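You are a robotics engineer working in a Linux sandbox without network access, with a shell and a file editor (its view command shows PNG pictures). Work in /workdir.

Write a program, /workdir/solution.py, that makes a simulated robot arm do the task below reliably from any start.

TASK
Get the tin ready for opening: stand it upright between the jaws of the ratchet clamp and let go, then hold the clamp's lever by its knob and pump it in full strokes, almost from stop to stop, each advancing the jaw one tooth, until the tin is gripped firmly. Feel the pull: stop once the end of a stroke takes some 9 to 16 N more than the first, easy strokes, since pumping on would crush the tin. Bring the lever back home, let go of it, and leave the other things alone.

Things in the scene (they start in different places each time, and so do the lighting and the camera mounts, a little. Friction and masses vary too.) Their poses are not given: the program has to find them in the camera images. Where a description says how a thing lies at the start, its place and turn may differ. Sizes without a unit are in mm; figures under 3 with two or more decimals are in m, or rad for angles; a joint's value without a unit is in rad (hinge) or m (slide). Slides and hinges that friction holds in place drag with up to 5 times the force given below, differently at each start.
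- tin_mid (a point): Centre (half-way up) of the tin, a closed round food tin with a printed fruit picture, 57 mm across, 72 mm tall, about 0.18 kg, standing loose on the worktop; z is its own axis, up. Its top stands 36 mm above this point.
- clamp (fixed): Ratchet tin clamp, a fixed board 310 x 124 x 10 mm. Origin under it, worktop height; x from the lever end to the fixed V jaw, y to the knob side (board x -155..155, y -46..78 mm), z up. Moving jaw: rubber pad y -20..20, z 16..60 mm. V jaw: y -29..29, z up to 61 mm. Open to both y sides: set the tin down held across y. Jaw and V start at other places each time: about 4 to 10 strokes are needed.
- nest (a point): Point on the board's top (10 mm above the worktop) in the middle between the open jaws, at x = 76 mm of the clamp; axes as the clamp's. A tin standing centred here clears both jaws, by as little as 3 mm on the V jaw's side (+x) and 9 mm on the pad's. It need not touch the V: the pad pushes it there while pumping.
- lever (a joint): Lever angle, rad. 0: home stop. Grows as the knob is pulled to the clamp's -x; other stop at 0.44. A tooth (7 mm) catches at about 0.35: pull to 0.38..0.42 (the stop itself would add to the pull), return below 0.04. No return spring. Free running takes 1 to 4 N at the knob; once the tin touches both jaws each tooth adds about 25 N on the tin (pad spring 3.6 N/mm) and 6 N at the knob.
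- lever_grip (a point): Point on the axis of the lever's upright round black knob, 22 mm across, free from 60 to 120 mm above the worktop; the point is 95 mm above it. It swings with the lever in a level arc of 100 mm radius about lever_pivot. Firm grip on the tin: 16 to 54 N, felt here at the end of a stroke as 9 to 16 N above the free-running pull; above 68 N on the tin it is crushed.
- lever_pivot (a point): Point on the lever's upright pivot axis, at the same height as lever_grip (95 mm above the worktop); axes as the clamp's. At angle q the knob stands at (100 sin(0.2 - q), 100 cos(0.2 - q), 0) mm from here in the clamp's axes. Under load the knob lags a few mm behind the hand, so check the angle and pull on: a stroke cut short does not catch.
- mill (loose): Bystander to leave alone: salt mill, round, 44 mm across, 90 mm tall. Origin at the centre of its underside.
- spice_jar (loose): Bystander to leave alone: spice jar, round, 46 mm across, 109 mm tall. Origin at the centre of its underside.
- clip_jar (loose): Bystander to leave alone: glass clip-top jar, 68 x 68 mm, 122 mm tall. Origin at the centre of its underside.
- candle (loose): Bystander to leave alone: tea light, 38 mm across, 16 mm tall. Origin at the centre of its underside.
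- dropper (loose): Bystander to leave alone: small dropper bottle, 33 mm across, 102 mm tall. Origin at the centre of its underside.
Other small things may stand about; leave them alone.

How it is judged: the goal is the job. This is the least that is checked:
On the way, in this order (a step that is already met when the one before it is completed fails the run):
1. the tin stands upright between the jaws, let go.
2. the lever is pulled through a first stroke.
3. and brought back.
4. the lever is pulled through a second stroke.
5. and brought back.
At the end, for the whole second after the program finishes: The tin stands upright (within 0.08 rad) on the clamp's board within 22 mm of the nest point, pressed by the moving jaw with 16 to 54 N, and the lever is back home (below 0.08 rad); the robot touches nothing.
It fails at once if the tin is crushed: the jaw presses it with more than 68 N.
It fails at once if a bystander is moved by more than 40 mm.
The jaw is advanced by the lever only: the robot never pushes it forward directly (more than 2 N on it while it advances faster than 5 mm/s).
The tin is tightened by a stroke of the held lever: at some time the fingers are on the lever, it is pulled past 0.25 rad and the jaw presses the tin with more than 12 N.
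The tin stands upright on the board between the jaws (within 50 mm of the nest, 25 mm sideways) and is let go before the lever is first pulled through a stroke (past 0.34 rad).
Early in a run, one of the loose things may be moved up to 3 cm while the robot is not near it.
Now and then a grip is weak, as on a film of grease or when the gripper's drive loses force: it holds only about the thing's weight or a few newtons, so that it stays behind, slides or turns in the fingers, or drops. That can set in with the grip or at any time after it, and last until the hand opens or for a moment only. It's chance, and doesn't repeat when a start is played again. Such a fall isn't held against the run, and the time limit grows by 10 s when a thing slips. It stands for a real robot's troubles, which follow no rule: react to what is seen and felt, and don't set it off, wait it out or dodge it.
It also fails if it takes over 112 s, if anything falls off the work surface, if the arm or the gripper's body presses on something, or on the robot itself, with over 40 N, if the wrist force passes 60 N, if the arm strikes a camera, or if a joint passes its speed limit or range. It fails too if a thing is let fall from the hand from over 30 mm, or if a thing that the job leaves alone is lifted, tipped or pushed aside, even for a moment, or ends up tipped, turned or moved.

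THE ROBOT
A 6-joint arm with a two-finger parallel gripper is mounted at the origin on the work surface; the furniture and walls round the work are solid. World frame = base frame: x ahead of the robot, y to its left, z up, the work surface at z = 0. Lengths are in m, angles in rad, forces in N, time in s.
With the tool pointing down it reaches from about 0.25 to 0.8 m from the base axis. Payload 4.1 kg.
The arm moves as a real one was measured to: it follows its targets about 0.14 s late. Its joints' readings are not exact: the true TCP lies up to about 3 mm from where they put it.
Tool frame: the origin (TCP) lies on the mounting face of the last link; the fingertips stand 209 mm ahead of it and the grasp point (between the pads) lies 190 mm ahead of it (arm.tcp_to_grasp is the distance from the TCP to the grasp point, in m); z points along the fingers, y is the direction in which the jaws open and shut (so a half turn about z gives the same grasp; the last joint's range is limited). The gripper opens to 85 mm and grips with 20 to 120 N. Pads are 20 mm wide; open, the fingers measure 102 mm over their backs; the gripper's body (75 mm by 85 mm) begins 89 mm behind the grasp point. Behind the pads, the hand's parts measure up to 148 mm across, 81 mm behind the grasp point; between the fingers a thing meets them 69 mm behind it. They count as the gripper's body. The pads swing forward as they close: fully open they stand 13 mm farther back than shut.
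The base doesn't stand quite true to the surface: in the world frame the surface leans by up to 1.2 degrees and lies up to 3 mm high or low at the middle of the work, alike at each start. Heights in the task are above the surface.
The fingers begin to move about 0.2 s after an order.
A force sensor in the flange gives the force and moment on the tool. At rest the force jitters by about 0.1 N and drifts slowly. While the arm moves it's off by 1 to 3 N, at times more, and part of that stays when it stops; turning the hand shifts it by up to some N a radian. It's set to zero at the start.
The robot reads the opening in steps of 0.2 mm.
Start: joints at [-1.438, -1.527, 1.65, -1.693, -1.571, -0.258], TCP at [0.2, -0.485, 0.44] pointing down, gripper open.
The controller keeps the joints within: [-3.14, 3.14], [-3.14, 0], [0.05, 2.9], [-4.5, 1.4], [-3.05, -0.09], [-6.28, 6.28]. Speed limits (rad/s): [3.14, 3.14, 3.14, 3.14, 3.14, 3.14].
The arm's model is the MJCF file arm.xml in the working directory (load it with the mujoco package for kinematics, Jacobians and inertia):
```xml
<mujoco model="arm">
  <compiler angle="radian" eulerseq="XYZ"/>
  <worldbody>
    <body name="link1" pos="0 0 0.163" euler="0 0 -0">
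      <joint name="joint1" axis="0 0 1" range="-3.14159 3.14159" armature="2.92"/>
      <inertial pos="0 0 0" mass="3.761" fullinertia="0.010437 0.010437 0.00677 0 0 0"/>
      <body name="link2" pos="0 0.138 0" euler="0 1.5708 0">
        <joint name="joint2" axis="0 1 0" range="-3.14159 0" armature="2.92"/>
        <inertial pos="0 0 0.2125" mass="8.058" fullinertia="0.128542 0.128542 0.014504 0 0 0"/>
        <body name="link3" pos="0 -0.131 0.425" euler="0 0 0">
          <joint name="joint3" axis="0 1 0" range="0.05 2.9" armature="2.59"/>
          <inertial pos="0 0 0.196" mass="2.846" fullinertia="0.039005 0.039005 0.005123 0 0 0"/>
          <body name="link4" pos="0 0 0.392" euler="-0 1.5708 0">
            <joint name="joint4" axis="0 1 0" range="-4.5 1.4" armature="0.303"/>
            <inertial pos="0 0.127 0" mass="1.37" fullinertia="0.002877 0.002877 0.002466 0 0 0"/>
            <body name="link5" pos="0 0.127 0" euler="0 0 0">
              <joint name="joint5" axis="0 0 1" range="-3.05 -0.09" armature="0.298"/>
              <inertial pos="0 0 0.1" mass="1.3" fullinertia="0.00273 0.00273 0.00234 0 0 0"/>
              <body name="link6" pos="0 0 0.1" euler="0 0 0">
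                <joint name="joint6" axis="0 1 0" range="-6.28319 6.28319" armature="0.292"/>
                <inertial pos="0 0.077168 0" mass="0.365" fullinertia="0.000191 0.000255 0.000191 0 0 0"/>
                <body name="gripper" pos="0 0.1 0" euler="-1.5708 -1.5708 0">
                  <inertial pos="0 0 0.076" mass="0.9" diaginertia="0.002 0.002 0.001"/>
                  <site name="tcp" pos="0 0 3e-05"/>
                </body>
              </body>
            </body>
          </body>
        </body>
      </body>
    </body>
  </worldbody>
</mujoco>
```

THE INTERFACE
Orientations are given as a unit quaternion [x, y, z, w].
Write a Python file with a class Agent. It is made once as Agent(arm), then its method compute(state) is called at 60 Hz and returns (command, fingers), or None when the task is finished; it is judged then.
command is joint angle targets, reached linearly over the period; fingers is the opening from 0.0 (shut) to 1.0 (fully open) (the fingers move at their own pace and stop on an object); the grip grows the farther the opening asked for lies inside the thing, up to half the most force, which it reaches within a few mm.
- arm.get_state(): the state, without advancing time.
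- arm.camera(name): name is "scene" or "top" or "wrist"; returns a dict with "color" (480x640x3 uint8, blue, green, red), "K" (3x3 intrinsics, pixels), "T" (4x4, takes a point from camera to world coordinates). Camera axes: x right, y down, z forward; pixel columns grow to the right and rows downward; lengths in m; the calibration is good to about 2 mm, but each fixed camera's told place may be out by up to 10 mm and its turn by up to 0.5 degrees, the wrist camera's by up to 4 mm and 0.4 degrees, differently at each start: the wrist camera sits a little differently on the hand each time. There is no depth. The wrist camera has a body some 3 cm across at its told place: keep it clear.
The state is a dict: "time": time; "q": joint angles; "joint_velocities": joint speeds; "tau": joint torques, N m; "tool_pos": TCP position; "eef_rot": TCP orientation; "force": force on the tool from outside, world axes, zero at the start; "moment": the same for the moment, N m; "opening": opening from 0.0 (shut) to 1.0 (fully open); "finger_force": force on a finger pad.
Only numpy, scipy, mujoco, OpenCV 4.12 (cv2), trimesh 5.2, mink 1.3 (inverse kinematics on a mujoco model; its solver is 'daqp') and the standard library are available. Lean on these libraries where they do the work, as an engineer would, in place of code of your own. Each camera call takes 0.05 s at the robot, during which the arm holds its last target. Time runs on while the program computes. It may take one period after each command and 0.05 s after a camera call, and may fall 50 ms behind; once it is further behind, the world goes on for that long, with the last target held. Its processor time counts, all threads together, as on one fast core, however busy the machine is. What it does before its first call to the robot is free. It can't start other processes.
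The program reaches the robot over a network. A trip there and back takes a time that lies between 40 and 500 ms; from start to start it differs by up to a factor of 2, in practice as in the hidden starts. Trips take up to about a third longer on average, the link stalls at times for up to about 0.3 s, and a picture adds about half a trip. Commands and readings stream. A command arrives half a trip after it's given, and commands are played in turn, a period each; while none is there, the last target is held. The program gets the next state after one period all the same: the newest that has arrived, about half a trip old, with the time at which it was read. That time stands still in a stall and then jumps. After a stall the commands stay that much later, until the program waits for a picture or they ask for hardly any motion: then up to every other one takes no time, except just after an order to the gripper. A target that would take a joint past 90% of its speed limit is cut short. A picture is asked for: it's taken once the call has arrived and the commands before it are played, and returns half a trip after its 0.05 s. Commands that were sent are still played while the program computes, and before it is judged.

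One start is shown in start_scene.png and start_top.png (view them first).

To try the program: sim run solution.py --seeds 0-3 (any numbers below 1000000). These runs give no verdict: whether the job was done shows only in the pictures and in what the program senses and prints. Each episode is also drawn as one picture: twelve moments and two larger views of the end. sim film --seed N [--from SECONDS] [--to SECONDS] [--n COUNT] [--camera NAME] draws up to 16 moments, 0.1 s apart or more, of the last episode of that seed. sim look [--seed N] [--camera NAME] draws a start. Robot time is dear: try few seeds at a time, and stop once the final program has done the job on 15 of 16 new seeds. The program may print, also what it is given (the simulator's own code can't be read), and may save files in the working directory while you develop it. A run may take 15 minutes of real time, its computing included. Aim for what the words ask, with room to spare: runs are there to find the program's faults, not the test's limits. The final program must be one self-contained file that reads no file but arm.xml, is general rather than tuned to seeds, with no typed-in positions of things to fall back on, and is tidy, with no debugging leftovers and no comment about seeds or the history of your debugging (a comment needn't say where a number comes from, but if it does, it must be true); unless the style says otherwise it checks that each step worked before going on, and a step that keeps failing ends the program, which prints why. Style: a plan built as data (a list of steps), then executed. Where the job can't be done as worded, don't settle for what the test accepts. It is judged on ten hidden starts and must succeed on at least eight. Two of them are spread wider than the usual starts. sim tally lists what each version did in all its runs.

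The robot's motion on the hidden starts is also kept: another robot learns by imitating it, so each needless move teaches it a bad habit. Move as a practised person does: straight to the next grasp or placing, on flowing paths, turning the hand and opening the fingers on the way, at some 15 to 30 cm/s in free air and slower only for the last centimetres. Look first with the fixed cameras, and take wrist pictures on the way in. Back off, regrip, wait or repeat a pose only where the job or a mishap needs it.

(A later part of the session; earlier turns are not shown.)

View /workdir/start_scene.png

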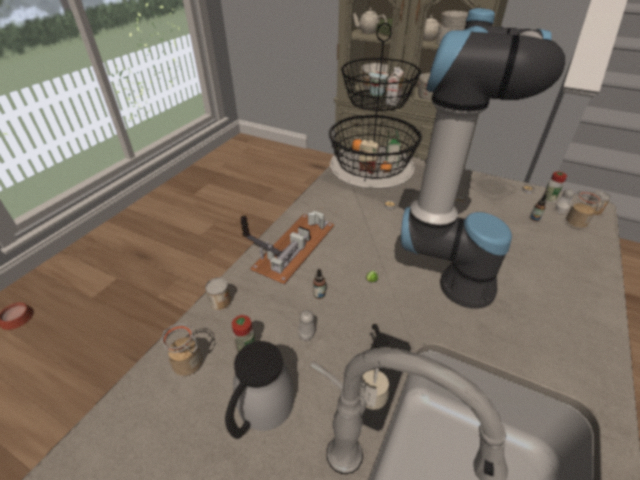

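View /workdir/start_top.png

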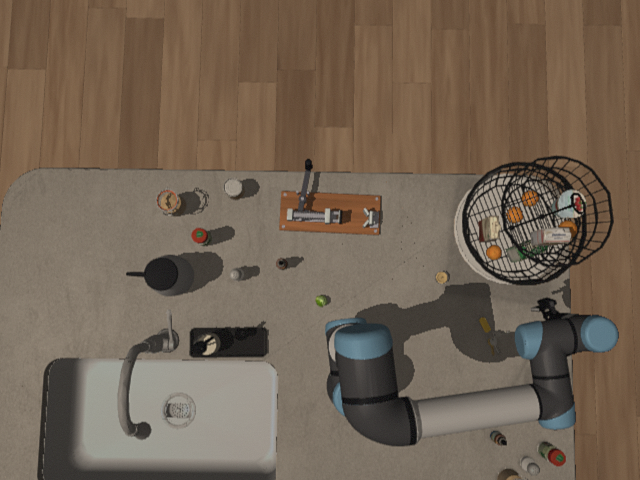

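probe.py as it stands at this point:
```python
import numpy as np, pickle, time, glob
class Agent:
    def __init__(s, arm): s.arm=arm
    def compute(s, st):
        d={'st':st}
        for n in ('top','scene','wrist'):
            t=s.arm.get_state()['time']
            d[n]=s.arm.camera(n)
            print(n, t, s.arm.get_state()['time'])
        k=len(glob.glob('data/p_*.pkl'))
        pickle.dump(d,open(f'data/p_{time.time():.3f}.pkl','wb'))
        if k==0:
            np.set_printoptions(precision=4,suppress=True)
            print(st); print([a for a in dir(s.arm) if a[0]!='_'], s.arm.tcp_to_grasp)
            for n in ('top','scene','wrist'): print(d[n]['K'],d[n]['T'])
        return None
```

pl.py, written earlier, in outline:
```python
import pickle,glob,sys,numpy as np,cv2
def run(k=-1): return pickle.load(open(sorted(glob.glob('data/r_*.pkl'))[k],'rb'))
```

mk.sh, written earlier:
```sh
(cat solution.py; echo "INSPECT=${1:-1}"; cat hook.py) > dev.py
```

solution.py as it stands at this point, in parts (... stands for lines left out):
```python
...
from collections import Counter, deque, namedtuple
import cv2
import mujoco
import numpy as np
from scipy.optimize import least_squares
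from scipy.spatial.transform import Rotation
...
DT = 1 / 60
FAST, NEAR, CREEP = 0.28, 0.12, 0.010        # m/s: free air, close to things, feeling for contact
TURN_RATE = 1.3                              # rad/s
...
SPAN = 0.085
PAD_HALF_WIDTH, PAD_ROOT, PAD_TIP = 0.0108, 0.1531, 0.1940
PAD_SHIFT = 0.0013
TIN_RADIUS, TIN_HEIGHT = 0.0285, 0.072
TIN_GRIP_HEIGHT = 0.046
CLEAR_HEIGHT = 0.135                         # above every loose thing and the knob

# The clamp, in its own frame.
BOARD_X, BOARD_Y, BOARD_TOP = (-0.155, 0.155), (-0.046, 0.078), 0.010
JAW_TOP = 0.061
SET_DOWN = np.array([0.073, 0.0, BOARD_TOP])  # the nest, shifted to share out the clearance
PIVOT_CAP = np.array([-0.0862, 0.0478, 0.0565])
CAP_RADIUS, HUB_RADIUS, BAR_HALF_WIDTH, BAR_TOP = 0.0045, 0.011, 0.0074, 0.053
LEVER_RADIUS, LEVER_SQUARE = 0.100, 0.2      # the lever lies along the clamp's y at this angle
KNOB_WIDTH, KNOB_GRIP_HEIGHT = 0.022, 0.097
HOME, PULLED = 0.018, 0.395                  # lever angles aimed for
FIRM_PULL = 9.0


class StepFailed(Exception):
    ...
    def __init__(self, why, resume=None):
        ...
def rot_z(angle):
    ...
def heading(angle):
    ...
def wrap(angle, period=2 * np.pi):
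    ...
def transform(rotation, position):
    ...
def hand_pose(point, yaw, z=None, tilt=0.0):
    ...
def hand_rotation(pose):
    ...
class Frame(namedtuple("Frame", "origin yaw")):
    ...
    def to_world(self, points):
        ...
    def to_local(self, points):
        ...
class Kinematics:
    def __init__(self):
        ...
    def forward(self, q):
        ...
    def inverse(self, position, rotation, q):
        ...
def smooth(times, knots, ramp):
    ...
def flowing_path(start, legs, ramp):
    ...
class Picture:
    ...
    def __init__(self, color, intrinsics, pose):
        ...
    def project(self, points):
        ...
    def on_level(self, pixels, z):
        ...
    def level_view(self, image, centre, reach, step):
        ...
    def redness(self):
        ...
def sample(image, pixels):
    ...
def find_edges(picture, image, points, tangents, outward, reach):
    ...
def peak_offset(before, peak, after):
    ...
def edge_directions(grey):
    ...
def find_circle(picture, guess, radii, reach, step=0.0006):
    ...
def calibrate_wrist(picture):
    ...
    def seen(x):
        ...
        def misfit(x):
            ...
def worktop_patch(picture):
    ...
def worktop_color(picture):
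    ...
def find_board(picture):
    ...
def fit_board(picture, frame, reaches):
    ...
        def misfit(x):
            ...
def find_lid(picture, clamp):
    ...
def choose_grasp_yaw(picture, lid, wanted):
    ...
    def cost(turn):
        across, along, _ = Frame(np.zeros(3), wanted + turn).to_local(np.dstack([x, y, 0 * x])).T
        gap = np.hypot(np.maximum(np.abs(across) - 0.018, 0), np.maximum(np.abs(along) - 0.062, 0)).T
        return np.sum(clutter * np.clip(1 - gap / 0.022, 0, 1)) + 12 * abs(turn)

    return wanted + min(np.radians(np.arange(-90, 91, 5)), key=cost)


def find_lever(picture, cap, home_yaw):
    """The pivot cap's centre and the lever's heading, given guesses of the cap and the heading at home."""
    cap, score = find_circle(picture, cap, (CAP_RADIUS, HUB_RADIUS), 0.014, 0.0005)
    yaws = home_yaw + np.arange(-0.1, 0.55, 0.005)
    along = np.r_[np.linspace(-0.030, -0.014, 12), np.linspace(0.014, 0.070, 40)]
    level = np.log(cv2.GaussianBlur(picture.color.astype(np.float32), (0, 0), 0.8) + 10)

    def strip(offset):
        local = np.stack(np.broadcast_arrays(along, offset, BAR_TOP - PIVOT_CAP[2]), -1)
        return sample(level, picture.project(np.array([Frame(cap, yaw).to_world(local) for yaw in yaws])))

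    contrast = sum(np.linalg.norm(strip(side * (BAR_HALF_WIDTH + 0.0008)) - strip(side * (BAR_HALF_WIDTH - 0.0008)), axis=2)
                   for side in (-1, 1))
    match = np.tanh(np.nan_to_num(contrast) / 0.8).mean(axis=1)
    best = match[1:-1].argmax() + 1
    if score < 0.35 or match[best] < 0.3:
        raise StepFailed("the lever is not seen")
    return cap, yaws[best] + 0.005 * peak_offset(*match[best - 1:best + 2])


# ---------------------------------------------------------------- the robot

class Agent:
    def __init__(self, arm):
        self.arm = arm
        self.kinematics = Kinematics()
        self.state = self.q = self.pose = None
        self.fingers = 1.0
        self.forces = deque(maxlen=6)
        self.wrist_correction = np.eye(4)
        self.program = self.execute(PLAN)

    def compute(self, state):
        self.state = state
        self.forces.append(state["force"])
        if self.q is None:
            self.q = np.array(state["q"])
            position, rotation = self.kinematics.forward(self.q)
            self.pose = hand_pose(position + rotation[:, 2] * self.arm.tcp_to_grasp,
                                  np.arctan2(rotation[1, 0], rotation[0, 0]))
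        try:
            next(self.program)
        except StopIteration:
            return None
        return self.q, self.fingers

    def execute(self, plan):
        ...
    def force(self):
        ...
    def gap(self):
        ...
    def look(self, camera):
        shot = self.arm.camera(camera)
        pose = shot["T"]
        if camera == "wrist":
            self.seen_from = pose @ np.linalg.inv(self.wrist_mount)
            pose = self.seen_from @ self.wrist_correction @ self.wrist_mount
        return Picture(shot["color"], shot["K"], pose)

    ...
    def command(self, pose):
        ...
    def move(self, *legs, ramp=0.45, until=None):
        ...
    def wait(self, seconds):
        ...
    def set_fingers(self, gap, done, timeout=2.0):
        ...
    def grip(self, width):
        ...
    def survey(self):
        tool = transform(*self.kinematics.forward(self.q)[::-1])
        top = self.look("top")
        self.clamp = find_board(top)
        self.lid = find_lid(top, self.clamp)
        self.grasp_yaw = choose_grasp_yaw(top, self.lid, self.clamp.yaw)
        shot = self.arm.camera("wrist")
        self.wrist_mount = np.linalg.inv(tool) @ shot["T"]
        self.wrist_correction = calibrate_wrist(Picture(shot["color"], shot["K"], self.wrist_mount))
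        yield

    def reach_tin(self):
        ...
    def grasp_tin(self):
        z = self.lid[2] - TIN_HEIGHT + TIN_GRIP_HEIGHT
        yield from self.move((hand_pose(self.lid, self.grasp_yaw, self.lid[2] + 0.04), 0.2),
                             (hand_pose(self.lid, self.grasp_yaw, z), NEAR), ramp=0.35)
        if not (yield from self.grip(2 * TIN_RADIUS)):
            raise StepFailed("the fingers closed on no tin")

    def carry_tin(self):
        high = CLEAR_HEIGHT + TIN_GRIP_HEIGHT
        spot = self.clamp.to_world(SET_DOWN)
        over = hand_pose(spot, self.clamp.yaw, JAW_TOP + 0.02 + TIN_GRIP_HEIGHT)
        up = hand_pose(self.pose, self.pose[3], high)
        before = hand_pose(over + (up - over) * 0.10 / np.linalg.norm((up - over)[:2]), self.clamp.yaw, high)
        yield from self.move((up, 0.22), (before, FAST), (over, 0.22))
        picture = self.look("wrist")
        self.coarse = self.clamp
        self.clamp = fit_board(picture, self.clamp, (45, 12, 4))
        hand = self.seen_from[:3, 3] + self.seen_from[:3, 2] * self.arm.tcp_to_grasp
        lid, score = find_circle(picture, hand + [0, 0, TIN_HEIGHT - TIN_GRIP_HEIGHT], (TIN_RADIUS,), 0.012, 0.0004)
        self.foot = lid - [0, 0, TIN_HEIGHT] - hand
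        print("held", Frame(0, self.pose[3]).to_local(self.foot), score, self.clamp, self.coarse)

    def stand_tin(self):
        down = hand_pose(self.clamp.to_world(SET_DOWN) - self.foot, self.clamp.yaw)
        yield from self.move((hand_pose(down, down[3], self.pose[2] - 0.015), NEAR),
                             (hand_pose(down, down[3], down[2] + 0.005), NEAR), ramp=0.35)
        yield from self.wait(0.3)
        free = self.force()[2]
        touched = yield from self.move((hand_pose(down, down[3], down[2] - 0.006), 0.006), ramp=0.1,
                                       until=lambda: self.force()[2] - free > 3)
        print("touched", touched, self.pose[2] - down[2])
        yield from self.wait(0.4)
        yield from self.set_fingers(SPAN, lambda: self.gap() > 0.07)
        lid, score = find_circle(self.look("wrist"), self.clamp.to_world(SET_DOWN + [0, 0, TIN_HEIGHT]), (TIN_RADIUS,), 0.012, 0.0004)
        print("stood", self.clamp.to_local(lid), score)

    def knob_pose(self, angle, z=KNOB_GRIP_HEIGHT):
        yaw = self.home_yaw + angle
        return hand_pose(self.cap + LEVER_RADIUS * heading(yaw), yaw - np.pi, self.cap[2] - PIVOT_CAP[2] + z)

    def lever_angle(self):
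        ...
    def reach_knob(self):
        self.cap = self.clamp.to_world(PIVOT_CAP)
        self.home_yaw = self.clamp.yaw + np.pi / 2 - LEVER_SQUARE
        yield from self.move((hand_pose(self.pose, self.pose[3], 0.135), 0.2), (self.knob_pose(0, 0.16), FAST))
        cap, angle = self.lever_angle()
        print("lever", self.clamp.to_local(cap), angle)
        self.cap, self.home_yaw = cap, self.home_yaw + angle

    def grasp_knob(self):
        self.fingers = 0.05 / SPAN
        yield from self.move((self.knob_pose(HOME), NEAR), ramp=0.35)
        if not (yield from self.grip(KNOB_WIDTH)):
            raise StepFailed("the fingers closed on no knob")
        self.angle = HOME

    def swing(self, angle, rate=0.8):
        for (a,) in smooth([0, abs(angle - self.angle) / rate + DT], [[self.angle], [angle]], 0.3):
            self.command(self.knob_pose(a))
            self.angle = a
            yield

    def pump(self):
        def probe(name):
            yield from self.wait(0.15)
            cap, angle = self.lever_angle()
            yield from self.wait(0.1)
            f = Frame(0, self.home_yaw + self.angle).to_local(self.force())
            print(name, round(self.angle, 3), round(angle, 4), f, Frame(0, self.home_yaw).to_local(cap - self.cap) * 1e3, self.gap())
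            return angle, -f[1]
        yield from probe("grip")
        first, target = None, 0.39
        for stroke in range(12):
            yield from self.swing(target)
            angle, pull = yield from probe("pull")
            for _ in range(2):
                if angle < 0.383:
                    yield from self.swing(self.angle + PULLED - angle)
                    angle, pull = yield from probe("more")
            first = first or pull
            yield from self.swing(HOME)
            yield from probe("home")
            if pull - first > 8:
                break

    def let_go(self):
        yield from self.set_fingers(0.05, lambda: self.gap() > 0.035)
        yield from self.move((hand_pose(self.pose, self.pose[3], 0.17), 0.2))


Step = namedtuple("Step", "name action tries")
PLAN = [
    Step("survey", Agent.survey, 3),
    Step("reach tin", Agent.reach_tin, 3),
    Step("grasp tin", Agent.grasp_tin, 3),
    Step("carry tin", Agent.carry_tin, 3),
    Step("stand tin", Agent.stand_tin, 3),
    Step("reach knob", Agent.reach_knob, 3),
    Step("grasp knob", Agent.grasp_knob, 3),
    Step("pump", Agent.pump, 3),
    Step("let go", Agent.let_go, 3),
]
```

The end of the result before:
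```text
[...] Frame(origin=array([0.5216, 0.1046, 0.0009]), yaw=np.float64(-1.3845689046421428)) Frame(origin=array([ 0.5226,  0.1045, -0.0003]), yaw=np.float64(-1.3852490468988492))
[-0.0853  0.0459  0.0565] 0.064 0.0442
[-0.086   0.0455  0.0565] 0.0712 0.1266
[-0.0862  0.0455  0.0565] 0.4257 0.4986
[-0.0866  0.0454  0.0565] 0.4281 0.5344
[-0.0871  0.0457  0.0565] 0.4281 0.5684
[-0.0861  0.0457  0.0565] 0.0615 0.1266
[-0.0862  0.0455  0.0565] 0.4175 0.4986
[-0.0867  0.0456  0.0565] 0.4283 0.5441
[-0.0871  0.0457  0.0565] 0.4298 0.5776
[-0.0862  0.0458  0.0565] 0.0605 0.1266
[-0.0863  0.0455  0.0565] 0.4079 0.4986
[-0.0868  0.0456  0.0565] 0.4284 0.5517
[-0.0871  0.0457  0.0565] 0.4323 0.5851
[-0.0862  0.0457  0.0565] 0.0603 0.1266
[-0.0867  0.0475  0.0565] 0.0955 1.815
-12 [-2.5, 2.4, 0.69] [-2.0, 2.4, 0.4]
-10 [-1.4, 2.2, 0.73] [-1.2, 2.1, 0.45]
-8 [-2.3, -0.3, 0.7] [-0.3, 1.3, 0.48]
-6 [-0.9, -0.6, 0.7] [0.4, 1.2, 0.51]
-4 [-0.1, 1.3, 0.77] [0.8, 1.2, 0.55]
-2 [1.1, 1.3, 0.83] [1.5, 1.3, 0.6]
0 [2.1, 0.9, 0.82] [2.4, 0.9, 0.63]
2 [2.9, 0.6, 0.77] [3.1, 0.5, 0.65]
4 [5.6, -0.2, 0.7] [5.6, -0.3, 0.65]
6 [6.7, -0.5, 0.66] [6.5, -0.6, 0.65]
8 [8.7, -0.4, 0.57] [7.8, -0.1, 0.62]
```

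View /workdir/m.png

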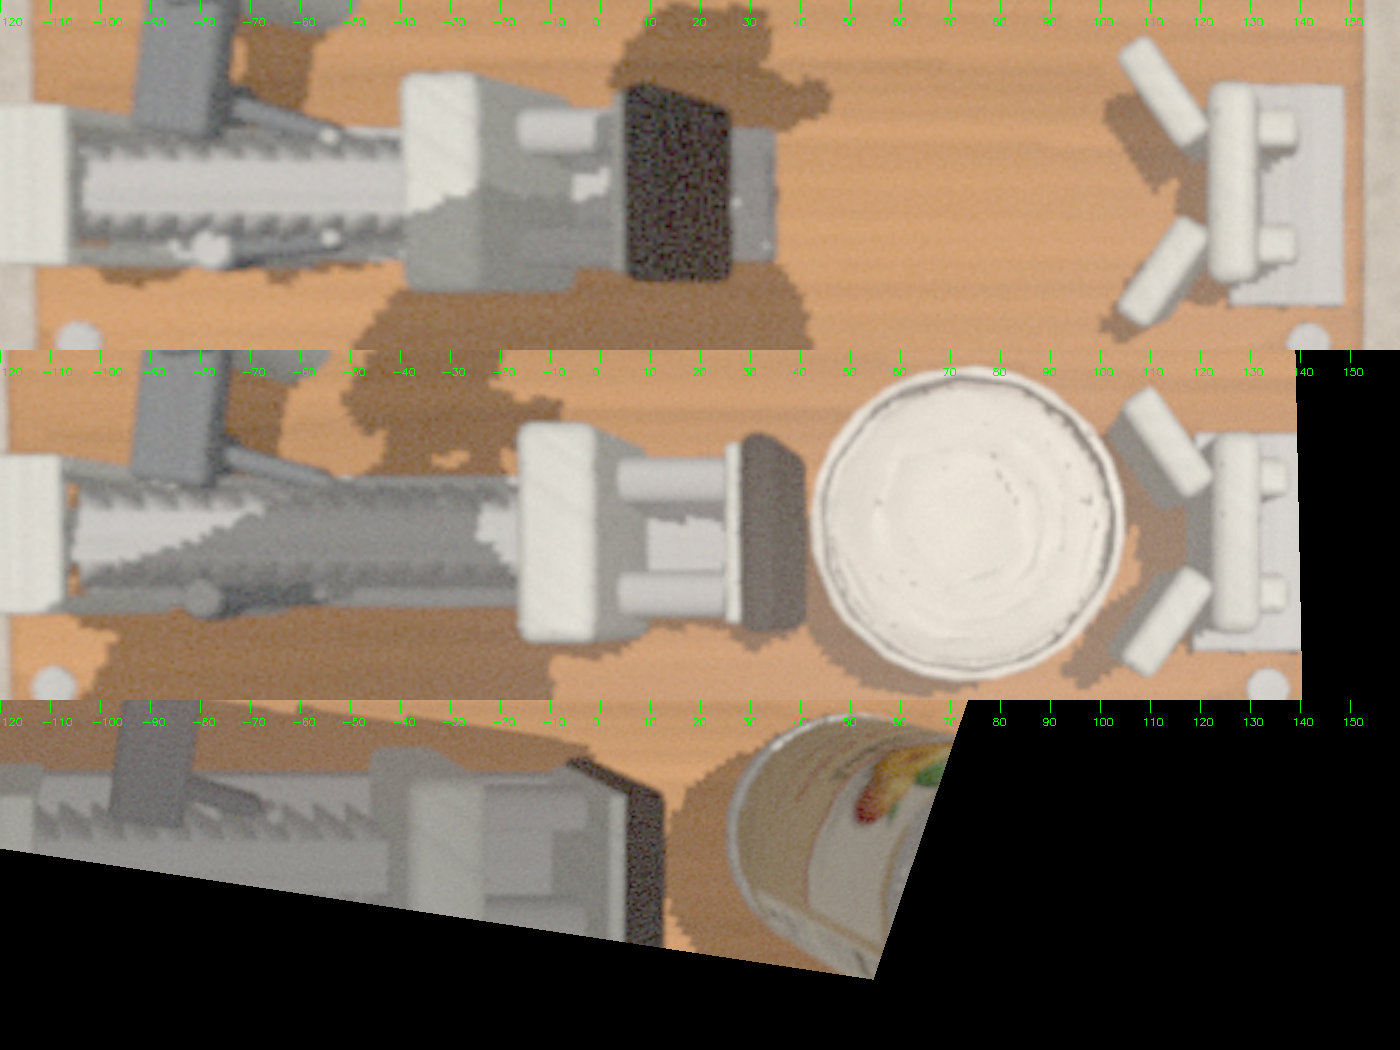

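```bash
cd /workdir; python3 - <<'E'
s=open('solution.py').read()
def rep(a,b):
    global s
    assert a in s,a
    s=s.replace(a,b)
rep('self.forces.append(state["force"])','self.forces.append(np.r_[state["force"], state["moment"]])')
rep("self.wrist_correction = calibrate_wrist(Picture(shot[\"color\"], shot[\"K\"], self.wrist_mount))","self.wrist_correction[:3, 3] = calibrate_wrist(Picture(shot[\"color\"], shot[\"K\"], self.wrist_mount))")
rep("""        self.clamp = fit_board(picture, self.clamp, (45, 12, 4))
""","""        seen = fit_board(picture, self.clamp, (45, 12, 4))
        self.wrist_correction = transform(rot_z(seen.yaw - self.clamp.yaw), 0) @ self.wrist_correction
        print("twist", seen.yaw - self.clamp.yaw)
        picture = Picture(picture.color, picture.intrinsics, self.seen_from @ self.wrist_correction @ self.wrist_mount)
        self.clamp = fit_board(picture, Frame(seen.origin, self.clamp.yaw), (8, 4))
""")
rep("""        self.cap, self.home_yaw = cap, self.home_yaw + angle
""","""        self.cap, self.angle = cap, angle
""")
rep("""        self.cap = self.clamp.to_world(PIVOT_CAP)
""","""        self.cap = self.clamp.to_world(PIVOT_CAP)
        self.slack = np.zeros((2, 2))
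""")
rep("""        return hand_pose(self.cap + LEVER_RADIUS * heading(yaw), yaw - np.pi, self.cap[2] - PIVOT_CAP[2] + z)""",
"""        out, up = self.slack[0] + (self.slack[1] - self.slack[0]) * angle / PULLED
        return hand_pose(self.cap + (LEVER_RADIUS + out) * heading(yaw), yaw - np.pi, self.cap[2] - PIVOT_CAP[2] + z + up)""")
rep("self.knob_pose(HOME), NEAR), ramp=0.35)","self.knob_pose(self.angle), NEAR), ramp=0.35)\n        self.unloaded = self.force()")
rep("        self.angle = HOME\n","")
rep("""        yield from self.wait(0.4)
        yield from self.set_fingers(SPAN""","""        yield from self.move((hand_pose(self.pose, self.pose[3], self.state["tool_pos"][2] - self.arm.tcp_to_grasp), NEAR), ramp=0.15)
        yield from self.set_fingers(SPAN""")
a=s.index("    def swing("); b=s.index("    def let_go")
s=s[:a]+'''    def swing(self, angle, rate=0.8):
        offset = self.pose - self.knob_pose(self.angle)
        for a, fade in smooth([0, abs(angle - self.angle) / rate + DT], [[self.angle, 1], [angle, 0]], 0.3):
            self.command(self.knob_pose(a) + fade * offset)
            self.angle = a
            yield

    def pump(self):
        def probe(name):
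            yield from self.wait(0.12)
            cap, angle = self.lever_angle()
            yield from self.wait(0.1)
            w = self.force() - self.unloaded
            f = Frame(0, self.home_yaw + self.angle).to_local(w[:3])
            pull = -f[1] - w[5] / LEVER_RADIUS
            print(name, round(self.angle, 3), round(angle, 4), "pull", round(pull, 2), f.round(1), w[5].round(2), self.slack.ravel() * 1e3, self.state["finger_force"])
            self.slack[int(angle > .2)] += [f[0] / 12e3, f[2] / 30e3]
            return angle, pull
        yield from probe("grip")
        self.slack[1] = self.slack[0]
        first, target, home = None, 0.385, .02
        for stroke in range(12):
            yield from self.swing(target)
            angle, pull = yield from probe("pull")
            if angle < 0.372:
                yield from self.swing(self.angle + .39 - angle)
                angle, pull = yield from probe("more")
            target = self.angle + .395 - angle
            first = first or pull
            if stroke == 1:
                yield from self.swing(target + .05)
                yield from probe("STOP")
            yield from self.swing(home)
            angle, _ = yield from probe("home")
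            home += .015 - angle
            if stroke == 1:
                yield from self.swing(home - .04)
                yield from probe("STOP")
            if pull - first > 8:
                break

'''+s[b:]
rep("""            raise StepFailed("the fingers closed on no tin")
""","""            raise StepFailed("the fingers closed on no tin")
        self.held = self.gap()
""")
rep("""        yield from self.move((up, 0.22), (before, FAST), (over, 0.22))
""","""        yield from self.move((up, 0.22), (before, FAST), (over, 0.22))
        self.fingers = self.held / SPAN
""")
rep("""        print("touched",""","""        print(self.state["finger_force"], self.held, self.gap(), "touched",""")
open('solution.py','w').write(s)
E
cat > jaw.py <<'E'
import sys
from pl import *
from solution import *
def view(p,cl,z):
    X,Y=np.meshgrid(np.arange(-.03,.15,.0002),np.arange(.035,-.035,-.0002)); W=cl.to_world(np.dstack([X,Y,0*X+z]))
    im=np.nan_to_num(sample(p.color.astype('f4'),p.project(W))); im=(np.sqrt(im/255)*270).clip(0,255).astype('u1')
    for x in range(-30,150,5): cv2.line(im,((x+30)*5,130),((x+30)*5,136+8*(x%10==0)),(0,0,255))
    for x in range(-30,150,10): cv2.putText(im,str(x),((x+30)*5-8,125),0,.35,(0,0,255))
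    return im
out=[]
for k in range(-int(sys.argv[1]),0):
    r=run(k); s=r['shots'][-1]; M=r['wrist_mount']; p=Picture(s['color'],s['K'],s['T']@np.linalg.inv(M)@r['wrist_correction']@M)
    try: im=view(p,fit_board(p,Frame(*r['clamp']),(12,4)),.06)
    except Exception: im=np.zeros((350,900,3),'u1')
    cv2.putText(im,sorted(glob.glob('data/r_*'))[k][-11:],(0,20),0,.6,(0,255,0)); out.append(im[:350,:900])
if len(out)%2: out.append(out[0]*0)
cv2.imwrite('m.png',np.vstack([np.hstack(out[i:i+2]) for i in range(0,len(out),2)]))
E
sh mk.sh; sim run dev.py --seeds 0-1; python3 pl.py -1; python3 jaw.py 2
```

View /workdir/m.png

View /workdir/m2.png

```text
seed 0: ran (39.22 s)
  peaks (forces smoothed over 0.04 s; joint_speed as a share of its limit): {'wrist_N': 34.28, 'joint_speed': 0.47}
  printed:
    lid [0.5333 0.3545 0.072 ] 0.6927619 [-0.0006 -0.0178  0.    ]
    twist 0.02939050656444797
    held [-0.0012  0.0008 -0.046 ] 0.73166263 Frame(origin=array([ 0.5087, -0.0832,  0.0004]), yaw=np.float64(-2.069533218391409)) Frame(origin=array([ 0.5107, -0.0793,  0.    ]), yaw=np.float64(-2.0696349481884946))
    55.10481297969818 0.054823009367681495 0.05504496487119438 touched True -0.0019499999999999934
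    stood [ 0.0729 -0.0008  0.082 ] 0.7228159
    lever [-0.0862  0.0441  0.0565] 0.07232383306138235
    grip 0.072 0.0808 pull 1.52 [-1.3 -1.2  2.9] -0.03 [0. 0. 0. 0.] 62.47027405916015
    pull 0.385 0.3745 pull 1.24 [1.1 1.  3.1] -0.22 [-0.1093  0.0967 -0.1093  0.0967] 62.638070276007056
    home 0.02 0.0372 pull -2.19 [1.3 1.6 0.6] 0.06 [-0.1093  0.0967 -0.0191  0.1994] 62.18715776660247
    pull 0.406 0.3966 pull 1.04 [1.2 1.2 3.1] -0.22 [ 0.0013  0.1178 -0.0191  0.1994] 62.57709851372056
    STOP 0.454 0.442 pull 0.88 [1.  1.5 2.3] -0.24 [0.0013 0.1178 0.0839 0.3034] 62.49486181943212
    home -0.002 0.0161 pull -7.71 [ 1.9  5.4 -0.2] 0.23 [0.0013 0.1178 0.1663 0.379 ] 62.03981676895637
    STOP -0.043 0.015 pull -40.03 [ 6.6 32.5 -7.9] 0.75 [0.1572 0.1127 0.1663 0.379 ] 61.57205277500907
    pull 0.404 0.4002 pull 1.84 [-0.7  2.9  2.3] -0.47 [ 0.7041 -0.152   0.1663  0.379 ] 62.6931900519412
    home -0.003 0.0282 pull -2.2 [-7.9  3.5  5.6] -0.13 [ 0.7041 -0.152   0.1072  0.4573] 62.86277160194004
    pull 0.399 0.3842 pull 3.78 [-0.1  1.9  1.5] -0.57 [0.0455 0.0349 0.1072 0.4573] 62.60485120816156
    home -0.016 0.0163 pull -16.44 [ 2.3 14.6 -1.7] 0.18 [0.0455 0.0349 0.1029 0.5082] 62.10616809956264
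    pull 0.41 0.3844 pull 10.3 [ 0.3 -2.6  1.5] -0.77 [ 0.2399 -0.0208  0.1029  0.5082] 62.55451626784634
    home -0.018 0.0172 pull -17.11 [ 0.4 14.6 -0.5] 0.25 [ 0.2399 -0.0208  0.1265  0.5573] 62.2380279796198
    data/r_1799217761.28.pkl
seed 1: ran (46.48 s)
  peaks (forces smoothed over 0.04 s; joint_speed as a share of its limit): {'wrist_N': 23.15, 'joint_speed': 0.48}
  printed:
    lid [0.5631 0.3637 0.072 ] 0.77273715 [ 0.0361 -0.0244  0.    ]
    twist 0.024538352467454505
    held [ 0.0005  0.0009 -0.046 ] 0.813678 Frame(origin=array([0.5222, 0.1043, 0.0005]), yaw=np.float64(-1.3867381091647486)) Frame(origin=array([0.5113, 0.1215, 0.    ]), yaw=np.float64(-1.386826615366469))
    55.9233009070158 0.054823009367681495 0.05504496487119438 touched True -0.0017499999999999946
    stood [ 0.0722 -0.0009  0.082 ] 0.850418
    lever [-0.0857  0.0456  0.0565] 0.06337478832341745
    grip 0.063 0.0446 pull -0.63 [-0.5  1.6  4.7] -0.1 [0. 0. 0. 0.] 62.27947536186548
    pull 0.385 0.3441 pull 2.98 [ 8.4  0.1 -0.8] -0.31 [-0.0445  0.1566 -0.0445  0.1566] 61.40175925895164
    more 0.431 0.3936 pull 3.35 [ 1.9 -0.4  2.1] -0.29 [-0.0445  0.1566  0.6585  0.1291] 61.69729285102221
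    home 0.02 -0.0058 pull -1.63 [-0.3  1.9  3.9] -0.03 [-0.0445  0.1566  0.8191  0.1981] 62.190172382688615
    pull 0.432 0.3934 pull 3.02 [-0.  -0.1  2.2] -0.3 [-0.0718  0.2882  0.8191  0.1981] 61.718700923447614
    STOP 0.484 0.4268 pull 18.3 [  1.2 -10.8   0.5] -0.75 [-0.0718  0.2882  0.8152  0.2724] 61.380264323815936
    home 0.041 0.0294 pull -1.96 [0.3 2.4 2.5] -0.04 [-0.0718  0.2882  0.919   0.2894] 62.048725841450505
    STOP -0.014 -0.0006 pull -24.93 [ 5.2 18.8 -1.7] 0.61 [-0.05    0.3717  0.919   0.2894] 61.6340397032036
    pull 0.434 0.3924 pull 3.06 [-0.2 -0.3  2. ] -0.28 [0.3822 0.315  0.919  0.2894] 61.651326953069656
    home 0.026 0.0238 pull -2.09 [-3.3  2.4  4. ] -0.03 [0.3822 0.315  0.9019 0.3555] 62.21876715804683
    pull 0.437 0.3935 pull 2.86 [-0.4 -0.   1.5] -0.28 [0.1071 0.4486 0.9019 0.3555] 61.59443262236891
    home 0.018 0.0037 pull -2.16 [-0.5  2.5  1.6] -0.04 [0.1071 0.4486 0.8693 0.406 ] 61.98055838380242
    pull 0.438 0.3958 pull 3.14 [ 0.7 -0.2  0.8] -0.29 [0.0639 0.5015 0.8693 0.406 ] 61.523986877000425
    home 0.029 0.0185 pull -1.92 [0.  2.3 1.1] -0.03 [0.0639 0.5015 0.9278 0.4313] 61.90688841888914
    pull 0.437 0.3973 pull 3.35 [-0.1 -0.5  1. ] -0.29 [0.0659 0.5376 0.9278 0.4313] 61.52921053908358
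    home 0.025 0.0154 pull -1.94 [0.2 2.3 1. ] -0.04 [0.0659 0.5376 0.9188 0.4645] 61.8741520945332
    pull 0.435 0.3878 pull 8.13 [ 1.3 -3.5 -0.1] -0.46 [0.0814 0.5709 0.9188 0.4645] 61.394317399317515
    home 0.025 0.0157 pull -2.18 [0.4 2.6 1. ] -0.04 [0.0814 0.5709 1.0233 0.4607] 61.8572942703031
    pull 0.442 0.386 pull 13.43 [ 0.6 -7.1 -0.1] -0.63 [0.1139 0.6028 1.0233 0.4607] 61.317369184980635
    home 0.024 0.0146 pull -2.1 [-0.3  2.4  0.9] -0.03 [0.1139 0.6028 1.0708 0.459 ] 61.84573299251497
    data/r_1799217783.10.pkl
seed 0 drawn, picture: /workdir/pics/film_23_0.png
seed 1 drawn, picture: /workdir/pics/film_23_1.png
2 run
```

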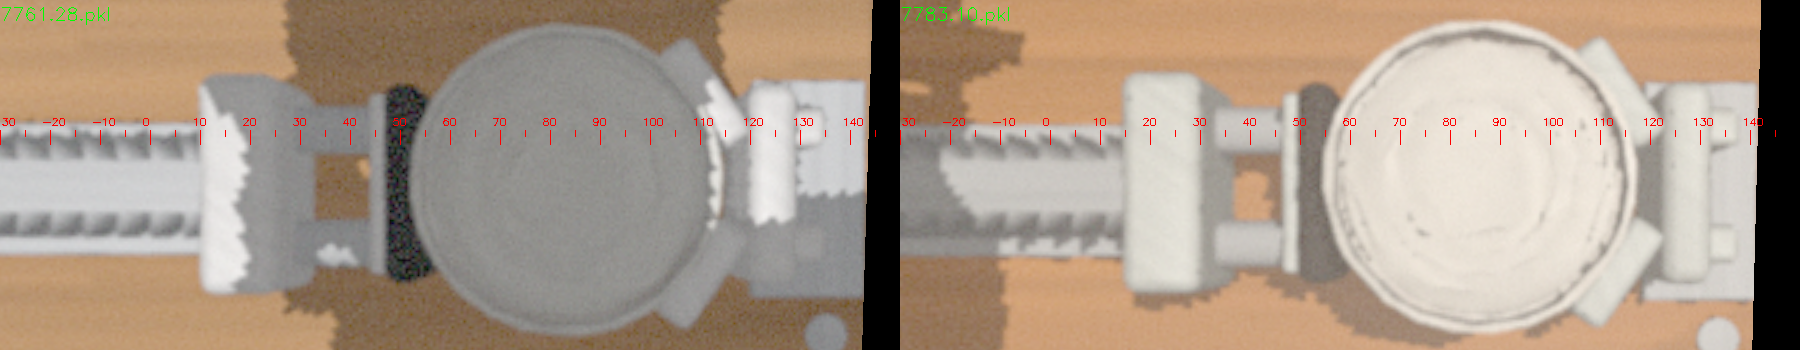

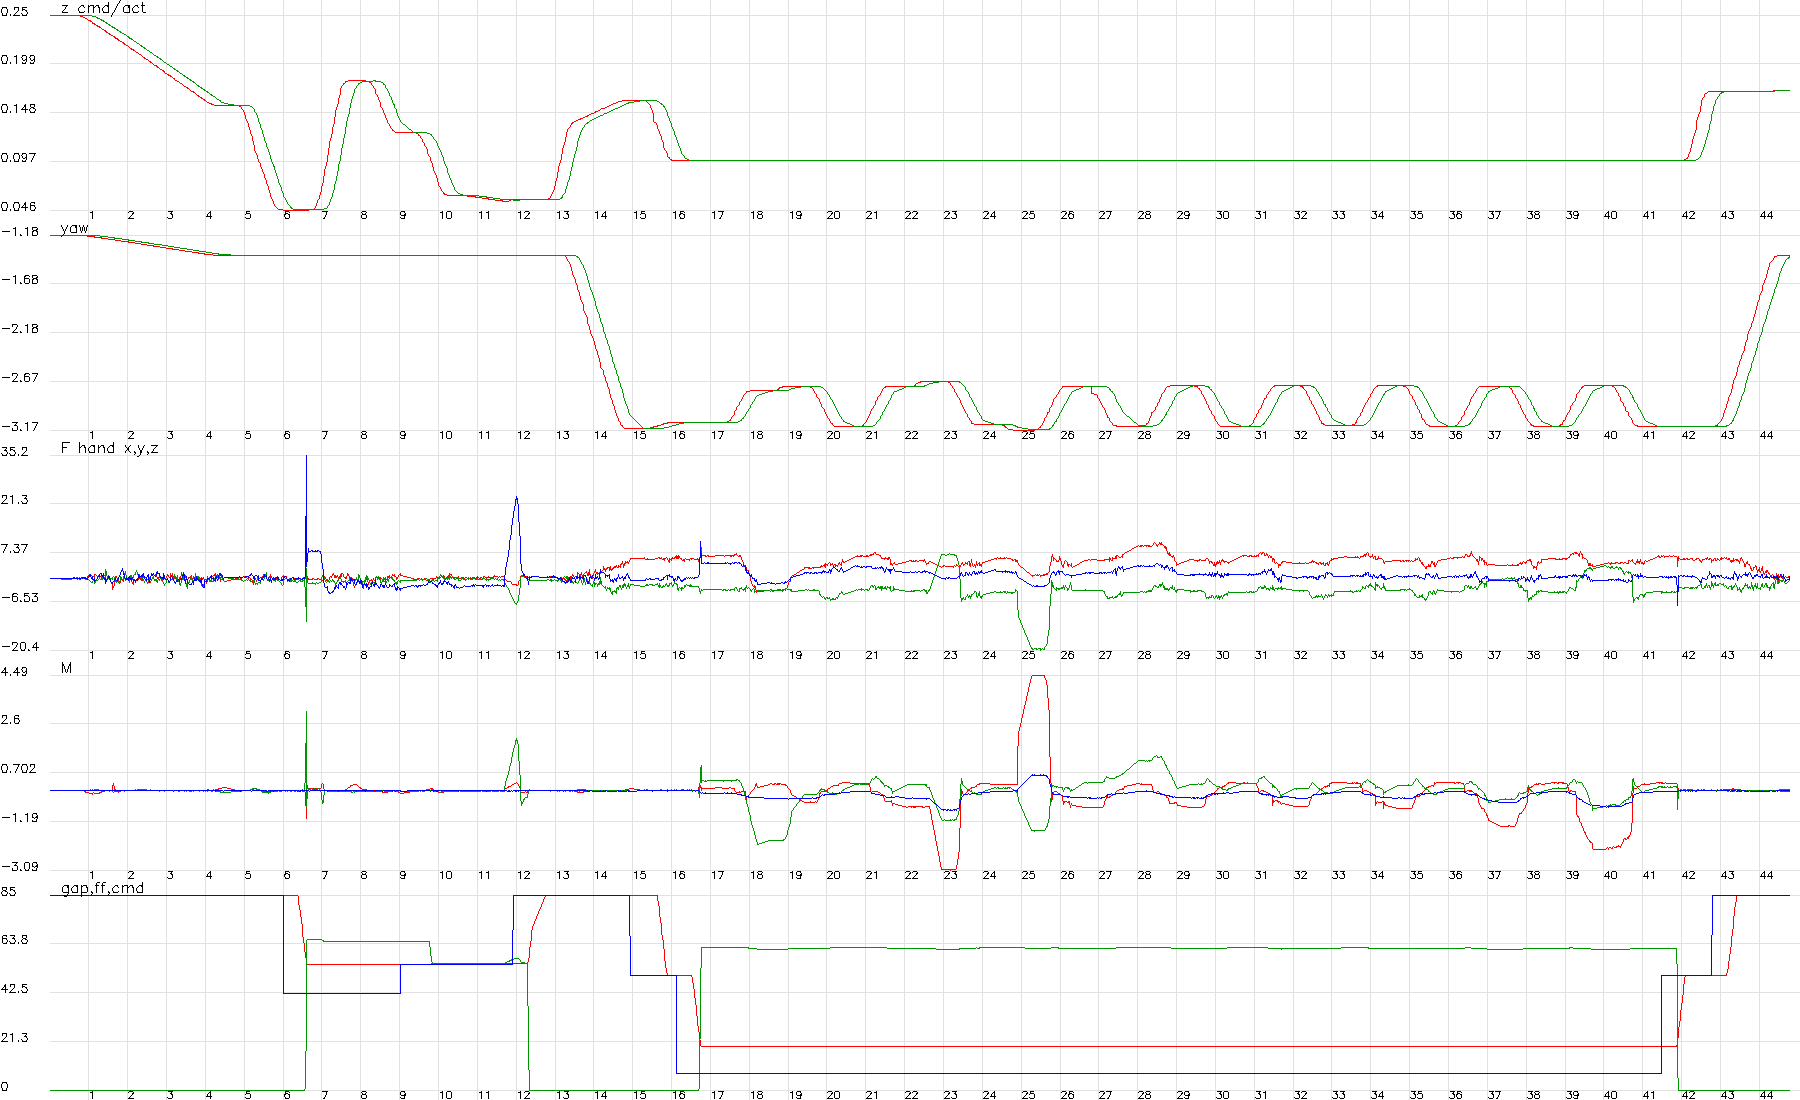

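```bash
cd /workdir; cat > a.py <<'E'
from pl import *
from solution import *
np.set_printoptions(precision=4,suppress=True,linewidth=150)
out=[]
for k,idx in ((-2,(4,5,6,9,11)),(-1,(4,5,8,10,12))):
    r=run(k); S=[s for s in r['shots'] if s['name']=='wrist']; M=r['wrist_mount']
    for i in idx:
        s=S[i]; p=Picture(s['color'],s['K'],s['T']@np.linalg.inv(M)@r['wrist_correction']@M)
        cap,y=find_lever(p,r['cap'],r['home_yaw']); print(y-r['home_yaw'])
        X,Y=np.meshgrid(np.arange(-.04,.11,.00016),np.arange(.026,-.026,-.00016)); W=Frame(cap,y).to_world(np.dstack([X,Y,0*X-.0035]))
        im=np.nan_to_num(sample(p.color.astype('f4'),p.project(W))); im=(np.sqrt(im/255)*300).clip(0,255).astype('u1')
        for v in (-.0074,.0074): im[int((.026-v)/.00016),::12]=(0,255,0)
        out.append(im)
cv2.imwrite('m.png',np.hstack([np.vstack(out[:5]),np.vstack(out[5:])]))
E
python3 a.py
```

View /workdir/m.png

```text
0.07179169164039212
0.0808424688130619
0.3744839654536922
0.441981623936445
0.014981986407874626
0.06291191262193038
0.04459312789724221
-0.005792035134509127
0.4268224287778144
-0.0006244925898498954
```

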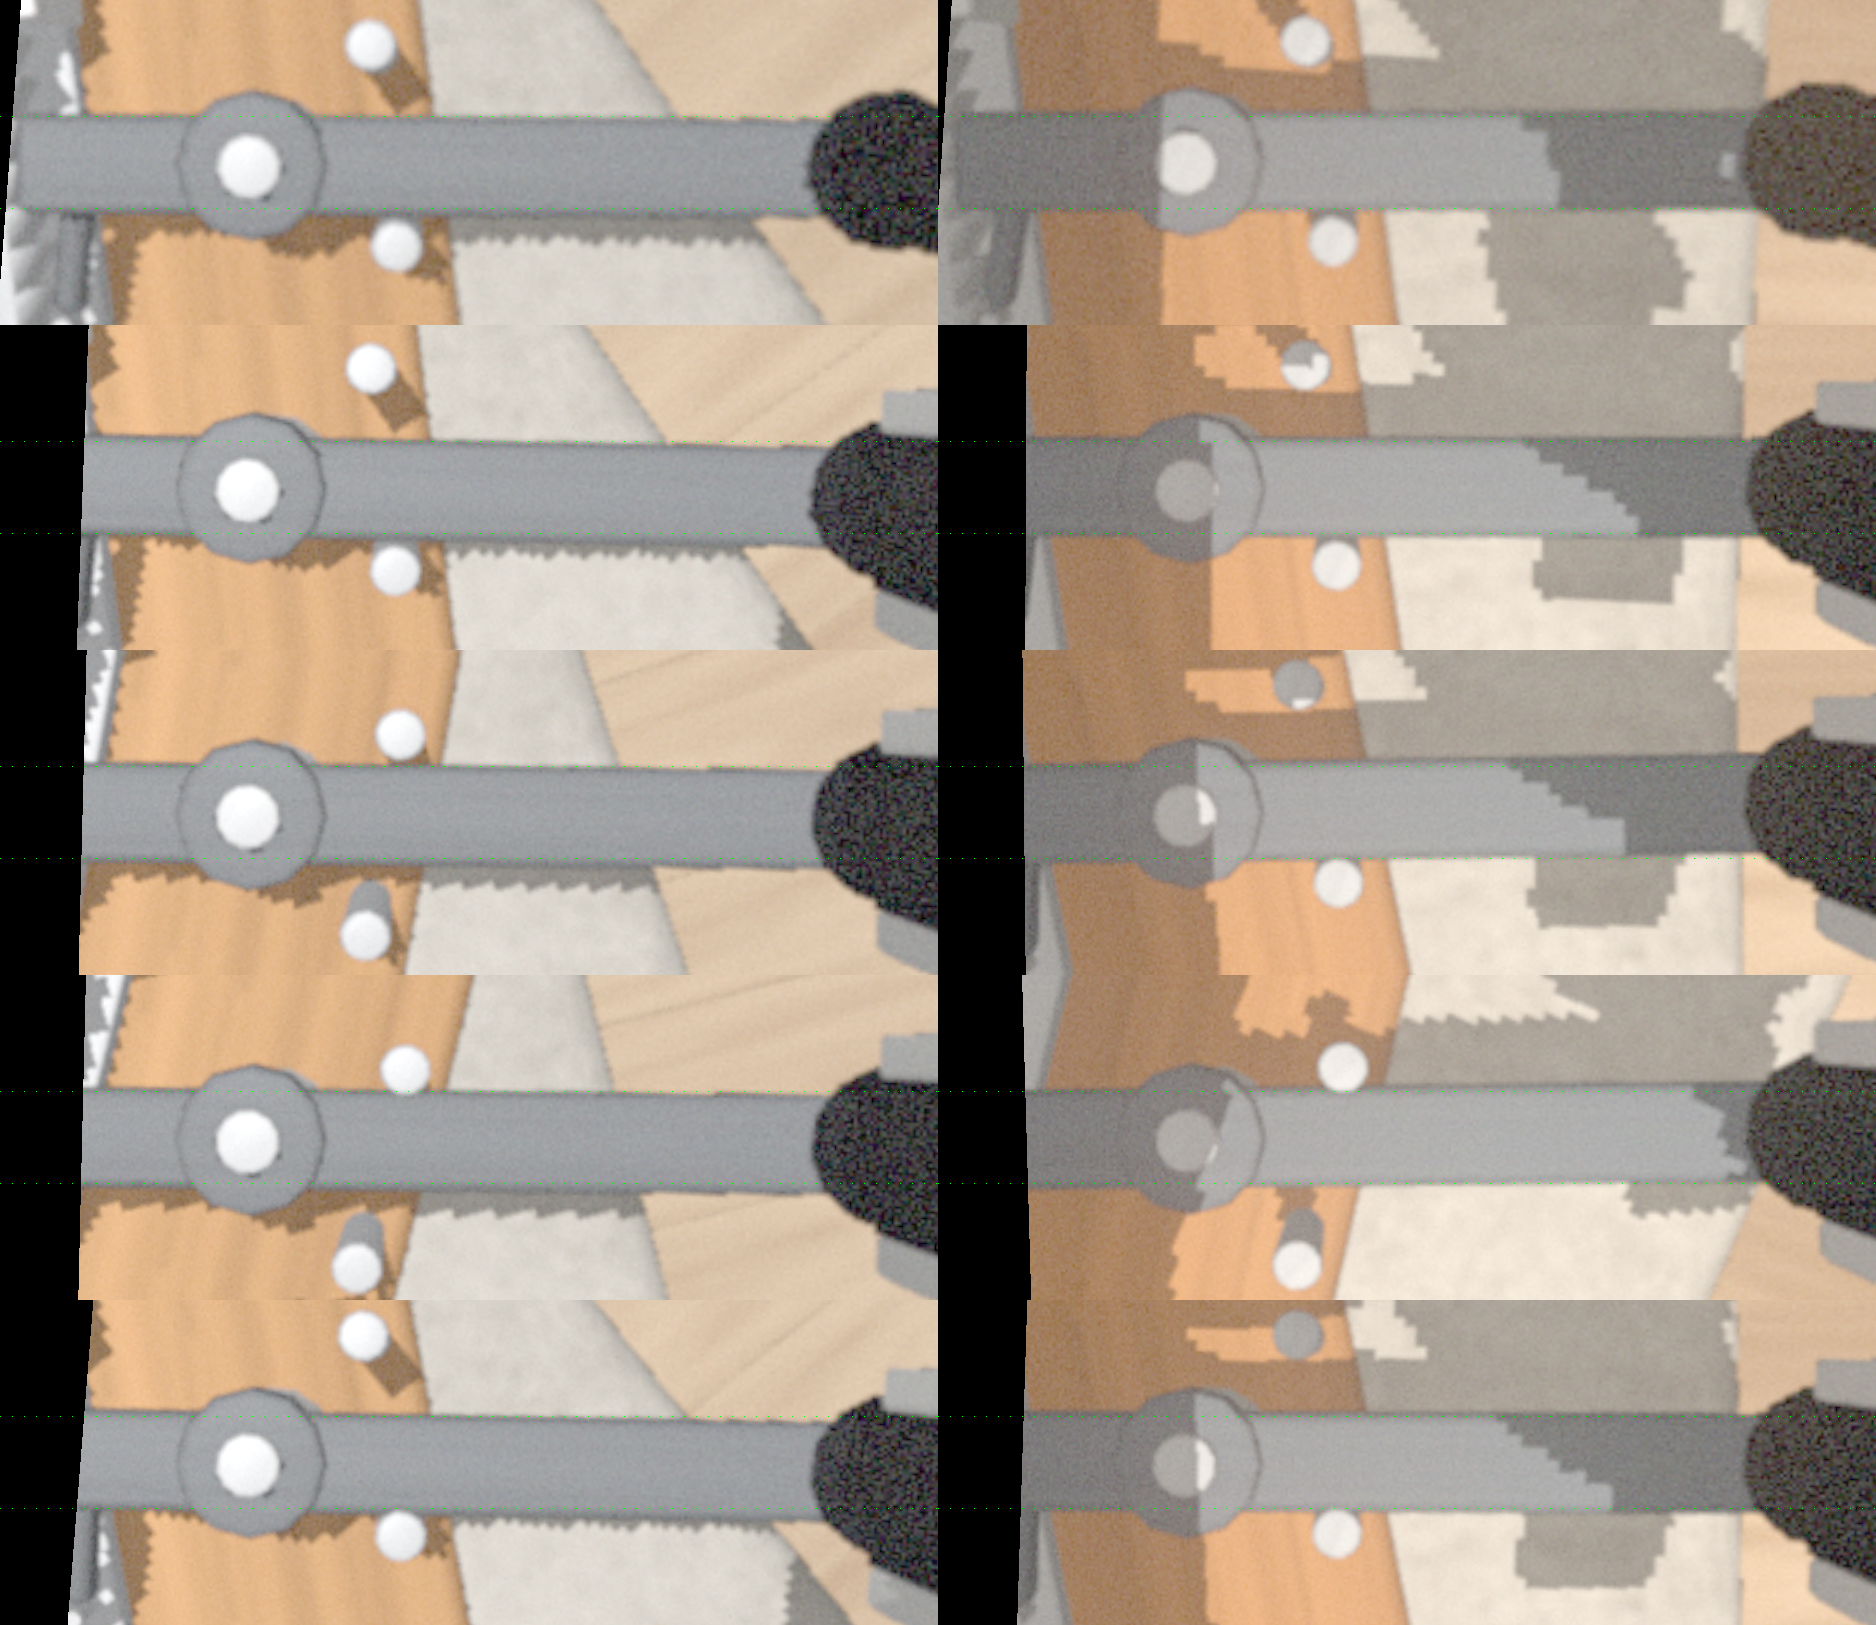

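```bash
cd /workdir; python3 - <<'E'
s=open('solution.py').read()
s=s.replace("0.0074, 0.053","0.008, 0.053")
a=s.index("def find_lever(");b=s.index("# ---------------------------------------------------------------- the robot")
s=s[:a]+'''def find_lever(picture, cap, home_yaw):
    """The pivot cap's centre and the lever's heading, given guesses of the cap and the heading at home."""
    cap, score = find_circle(picture, cap, (CAP_RADIUS, HUB_RADIUS), 0.012, 0.0005)
    color = cv2.GaussianBlur(picture.color, (0, 0), 0.7).astype(np.float32)
    along = np.tile(np.r_[np.linspace(-0.024, -0.014, 8), np.linspace(0.014, 0.084, 48)], 2)
    side = np.repeat([-1, 1], len(along) // 2)

    def contrast(yaws, shifts):
        """Change of colour across the bar's two edges, for each heading and sideways shift."""
        lines = [[Frame(cap, yaw).to_world(np.c_[along, side * BAR_HALF_WIDTH + shift + half,
                                                 np.full(len(along), BAR_TOP - PIVOT_CAP[2])])
                  for yaw in yaws for shift in shifts] for half in (-0.0005, 0.0005)]
        left, right = (sample(color, picture.project(np.array(line))) for line in lines)
        return np.nan_to_num(np.linalg.norm(left - right, axis=2) / ((left + right).mean(axis=2) + 20))

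    yaws = home_yaw + np.arange(-0.06, 0.5, 0.007)
    yaw = yaws[np.tanh(contrast(yaws, [0]) / 0.2).mean(axis=1).argmax()]
    shifts = np.linspace(-0.0018, 0.0018, 25)
    across = contrast([yaw], shifts)
    clear = across.max(axis=0) > 0.08
    found, model = shifts[across.argmax(axis=0)][clear], np.c_[along, np.ones(len(along)), side][clear]
    if score < 0.35 or len(found) < 40:
        raise StepFailed("the lever is not seen")
    line = least_squares(lambda x: model @ x - found, np.zeros(3), loss="cauchy", f_scale=0.0002,
                         x_scale=1e-3, gtol=None, max_nfev=15)
    return cap, yaw + line.x[0]


'''+s[b:]
open('solution.py','w').write(s)
E
cat > a.py <<'E'
from pl import *
from solution import *
import time
np.set_printoptions(precision=4,suppress=True,linewidth=150)
for k in (-2,-1):
    r=run(k); S=[s for s in r['shots'] if s['name']=='wrist']; M=r['wrist_mount']
    for s in S[4:-1]:
        t=time.time();H=s['T']@np.linalg.inv(M);p=Picture(s['color'],s['K'],H@r['wrist_correction']@M)
        cap,y=find_lever(p,r['cap'],r['home_yaw']); g=H[:3,3]+H[:3,2]*.1897-r['cap']
        print(np.array([y-r['home_yaw'],s['pose'][3]+np.pi-r['home_yaw'],np.arctan2(g[1],g[0])-r['home_yaw'],time.time()-t]),(cap-r['cap'])[:2]*1e3)
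    print()
E
python3 a.py
```

```text
[ 0.0663  0.     -0.0155  0.0289] [0.0395 0.0118]
[0.0623 0.0723 0.0735 0.0283] [-0.1011  0.23  ]
[0.3655 0.385  0.378  0.0233] [0.059  0.4329]
[0.019  0.02   0.0281 0.0218] [-0.1885  0.1664]
[0.3835 0.4055 0.3992 0.0215] [0.0911 0.4207]
[0.4331 0.454  0.4461 0.0239] [0.1242 0.4377]
[-0.0024 -0.0022  0.0055  0.022 ] [-0.3102  0.1436]
[-0.0043 -0.0433 -0.0059  0.0224] [-0.6076 -0.2678]
[0.3862 0.404  0.4007 0.0207] [0.0826 0.3035]
[ 0.009  -0.0033  0.0171  0.0238] [-0.1976  0.0112]
[0.3717 0.3987 0.3873 0.0221] [0.0413 0.4143]
[-0.0033 -0.0165  0.0034  0.0226] [-0.3687  0.0394]
[0.3741 0.4095 0.39   0.0219] [0.0507 0.4232]
[-0.0029 -0.0178  0.0023  0.0233] [-0.3537 -0.056 ]

[ 0.0653 -0.     -0.0085  0.0215] [-0.0317  0.0124]
[0.0449 0.0634 0.0646 0.0201] [-0.6612  0.5545]
[0.3553 0.385  0.3792 0.0208] [-0.3775  0.548 ]
[0.4029 0.4309 0.4273 0.0216] [-0.1288  0.512 ]
[0.0096 0.02   0.0287 0.0205] [-0.3987  0.4857]
[0.4024 0.4324 0.4262 0.0211] [-0.1295  0.4717]
[0.439  0.484  0.4676 0.0216] [-0.4109  0.8637]
[0.0275 0.0408 0.0471 0.0197] [-0.6421  0.4197]
[-0.0035 -0.0136  0.0096  0.0208] [-0.2777  0.1059]
[0.4026 0.434  0.4271 0.023 ] [-0.1805  0.5317]
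[0.0224 0.0264 0.0415 0.0213] [-0.4964  0.3979]
[0.4026 0.4366 0.4266 0.0215] [-0.112   0.4828]
[0.0057 0.0176 0.0244 0.0207] [-0.3517  0.5741]
[0.4064 0.438  0.4303 0.0225] [-0.2378  0.5261]
[0.0174 0.0289 0.0365 0.0214] [-0.3964  0.4531]
[0.4062 0.4372 0.4308 0.0231] [-0.1167  0.4977]
[0.0153 0.0255 0.0341 0.0204] [-0.5905  0.4463]
[0.3971 0.4349 0.4238 0.024 ] [-0.1488  0.5838]
[0.0135 0.0251 0.0327 0.0201] [-0.4935  0.4   ]
[0.3971 0.4421 0.4252 0.0231] [-0.1098  0.6789]
[0.0139 0.0244 0.0328 0.0205] [-0.4704  0.462 ]
```

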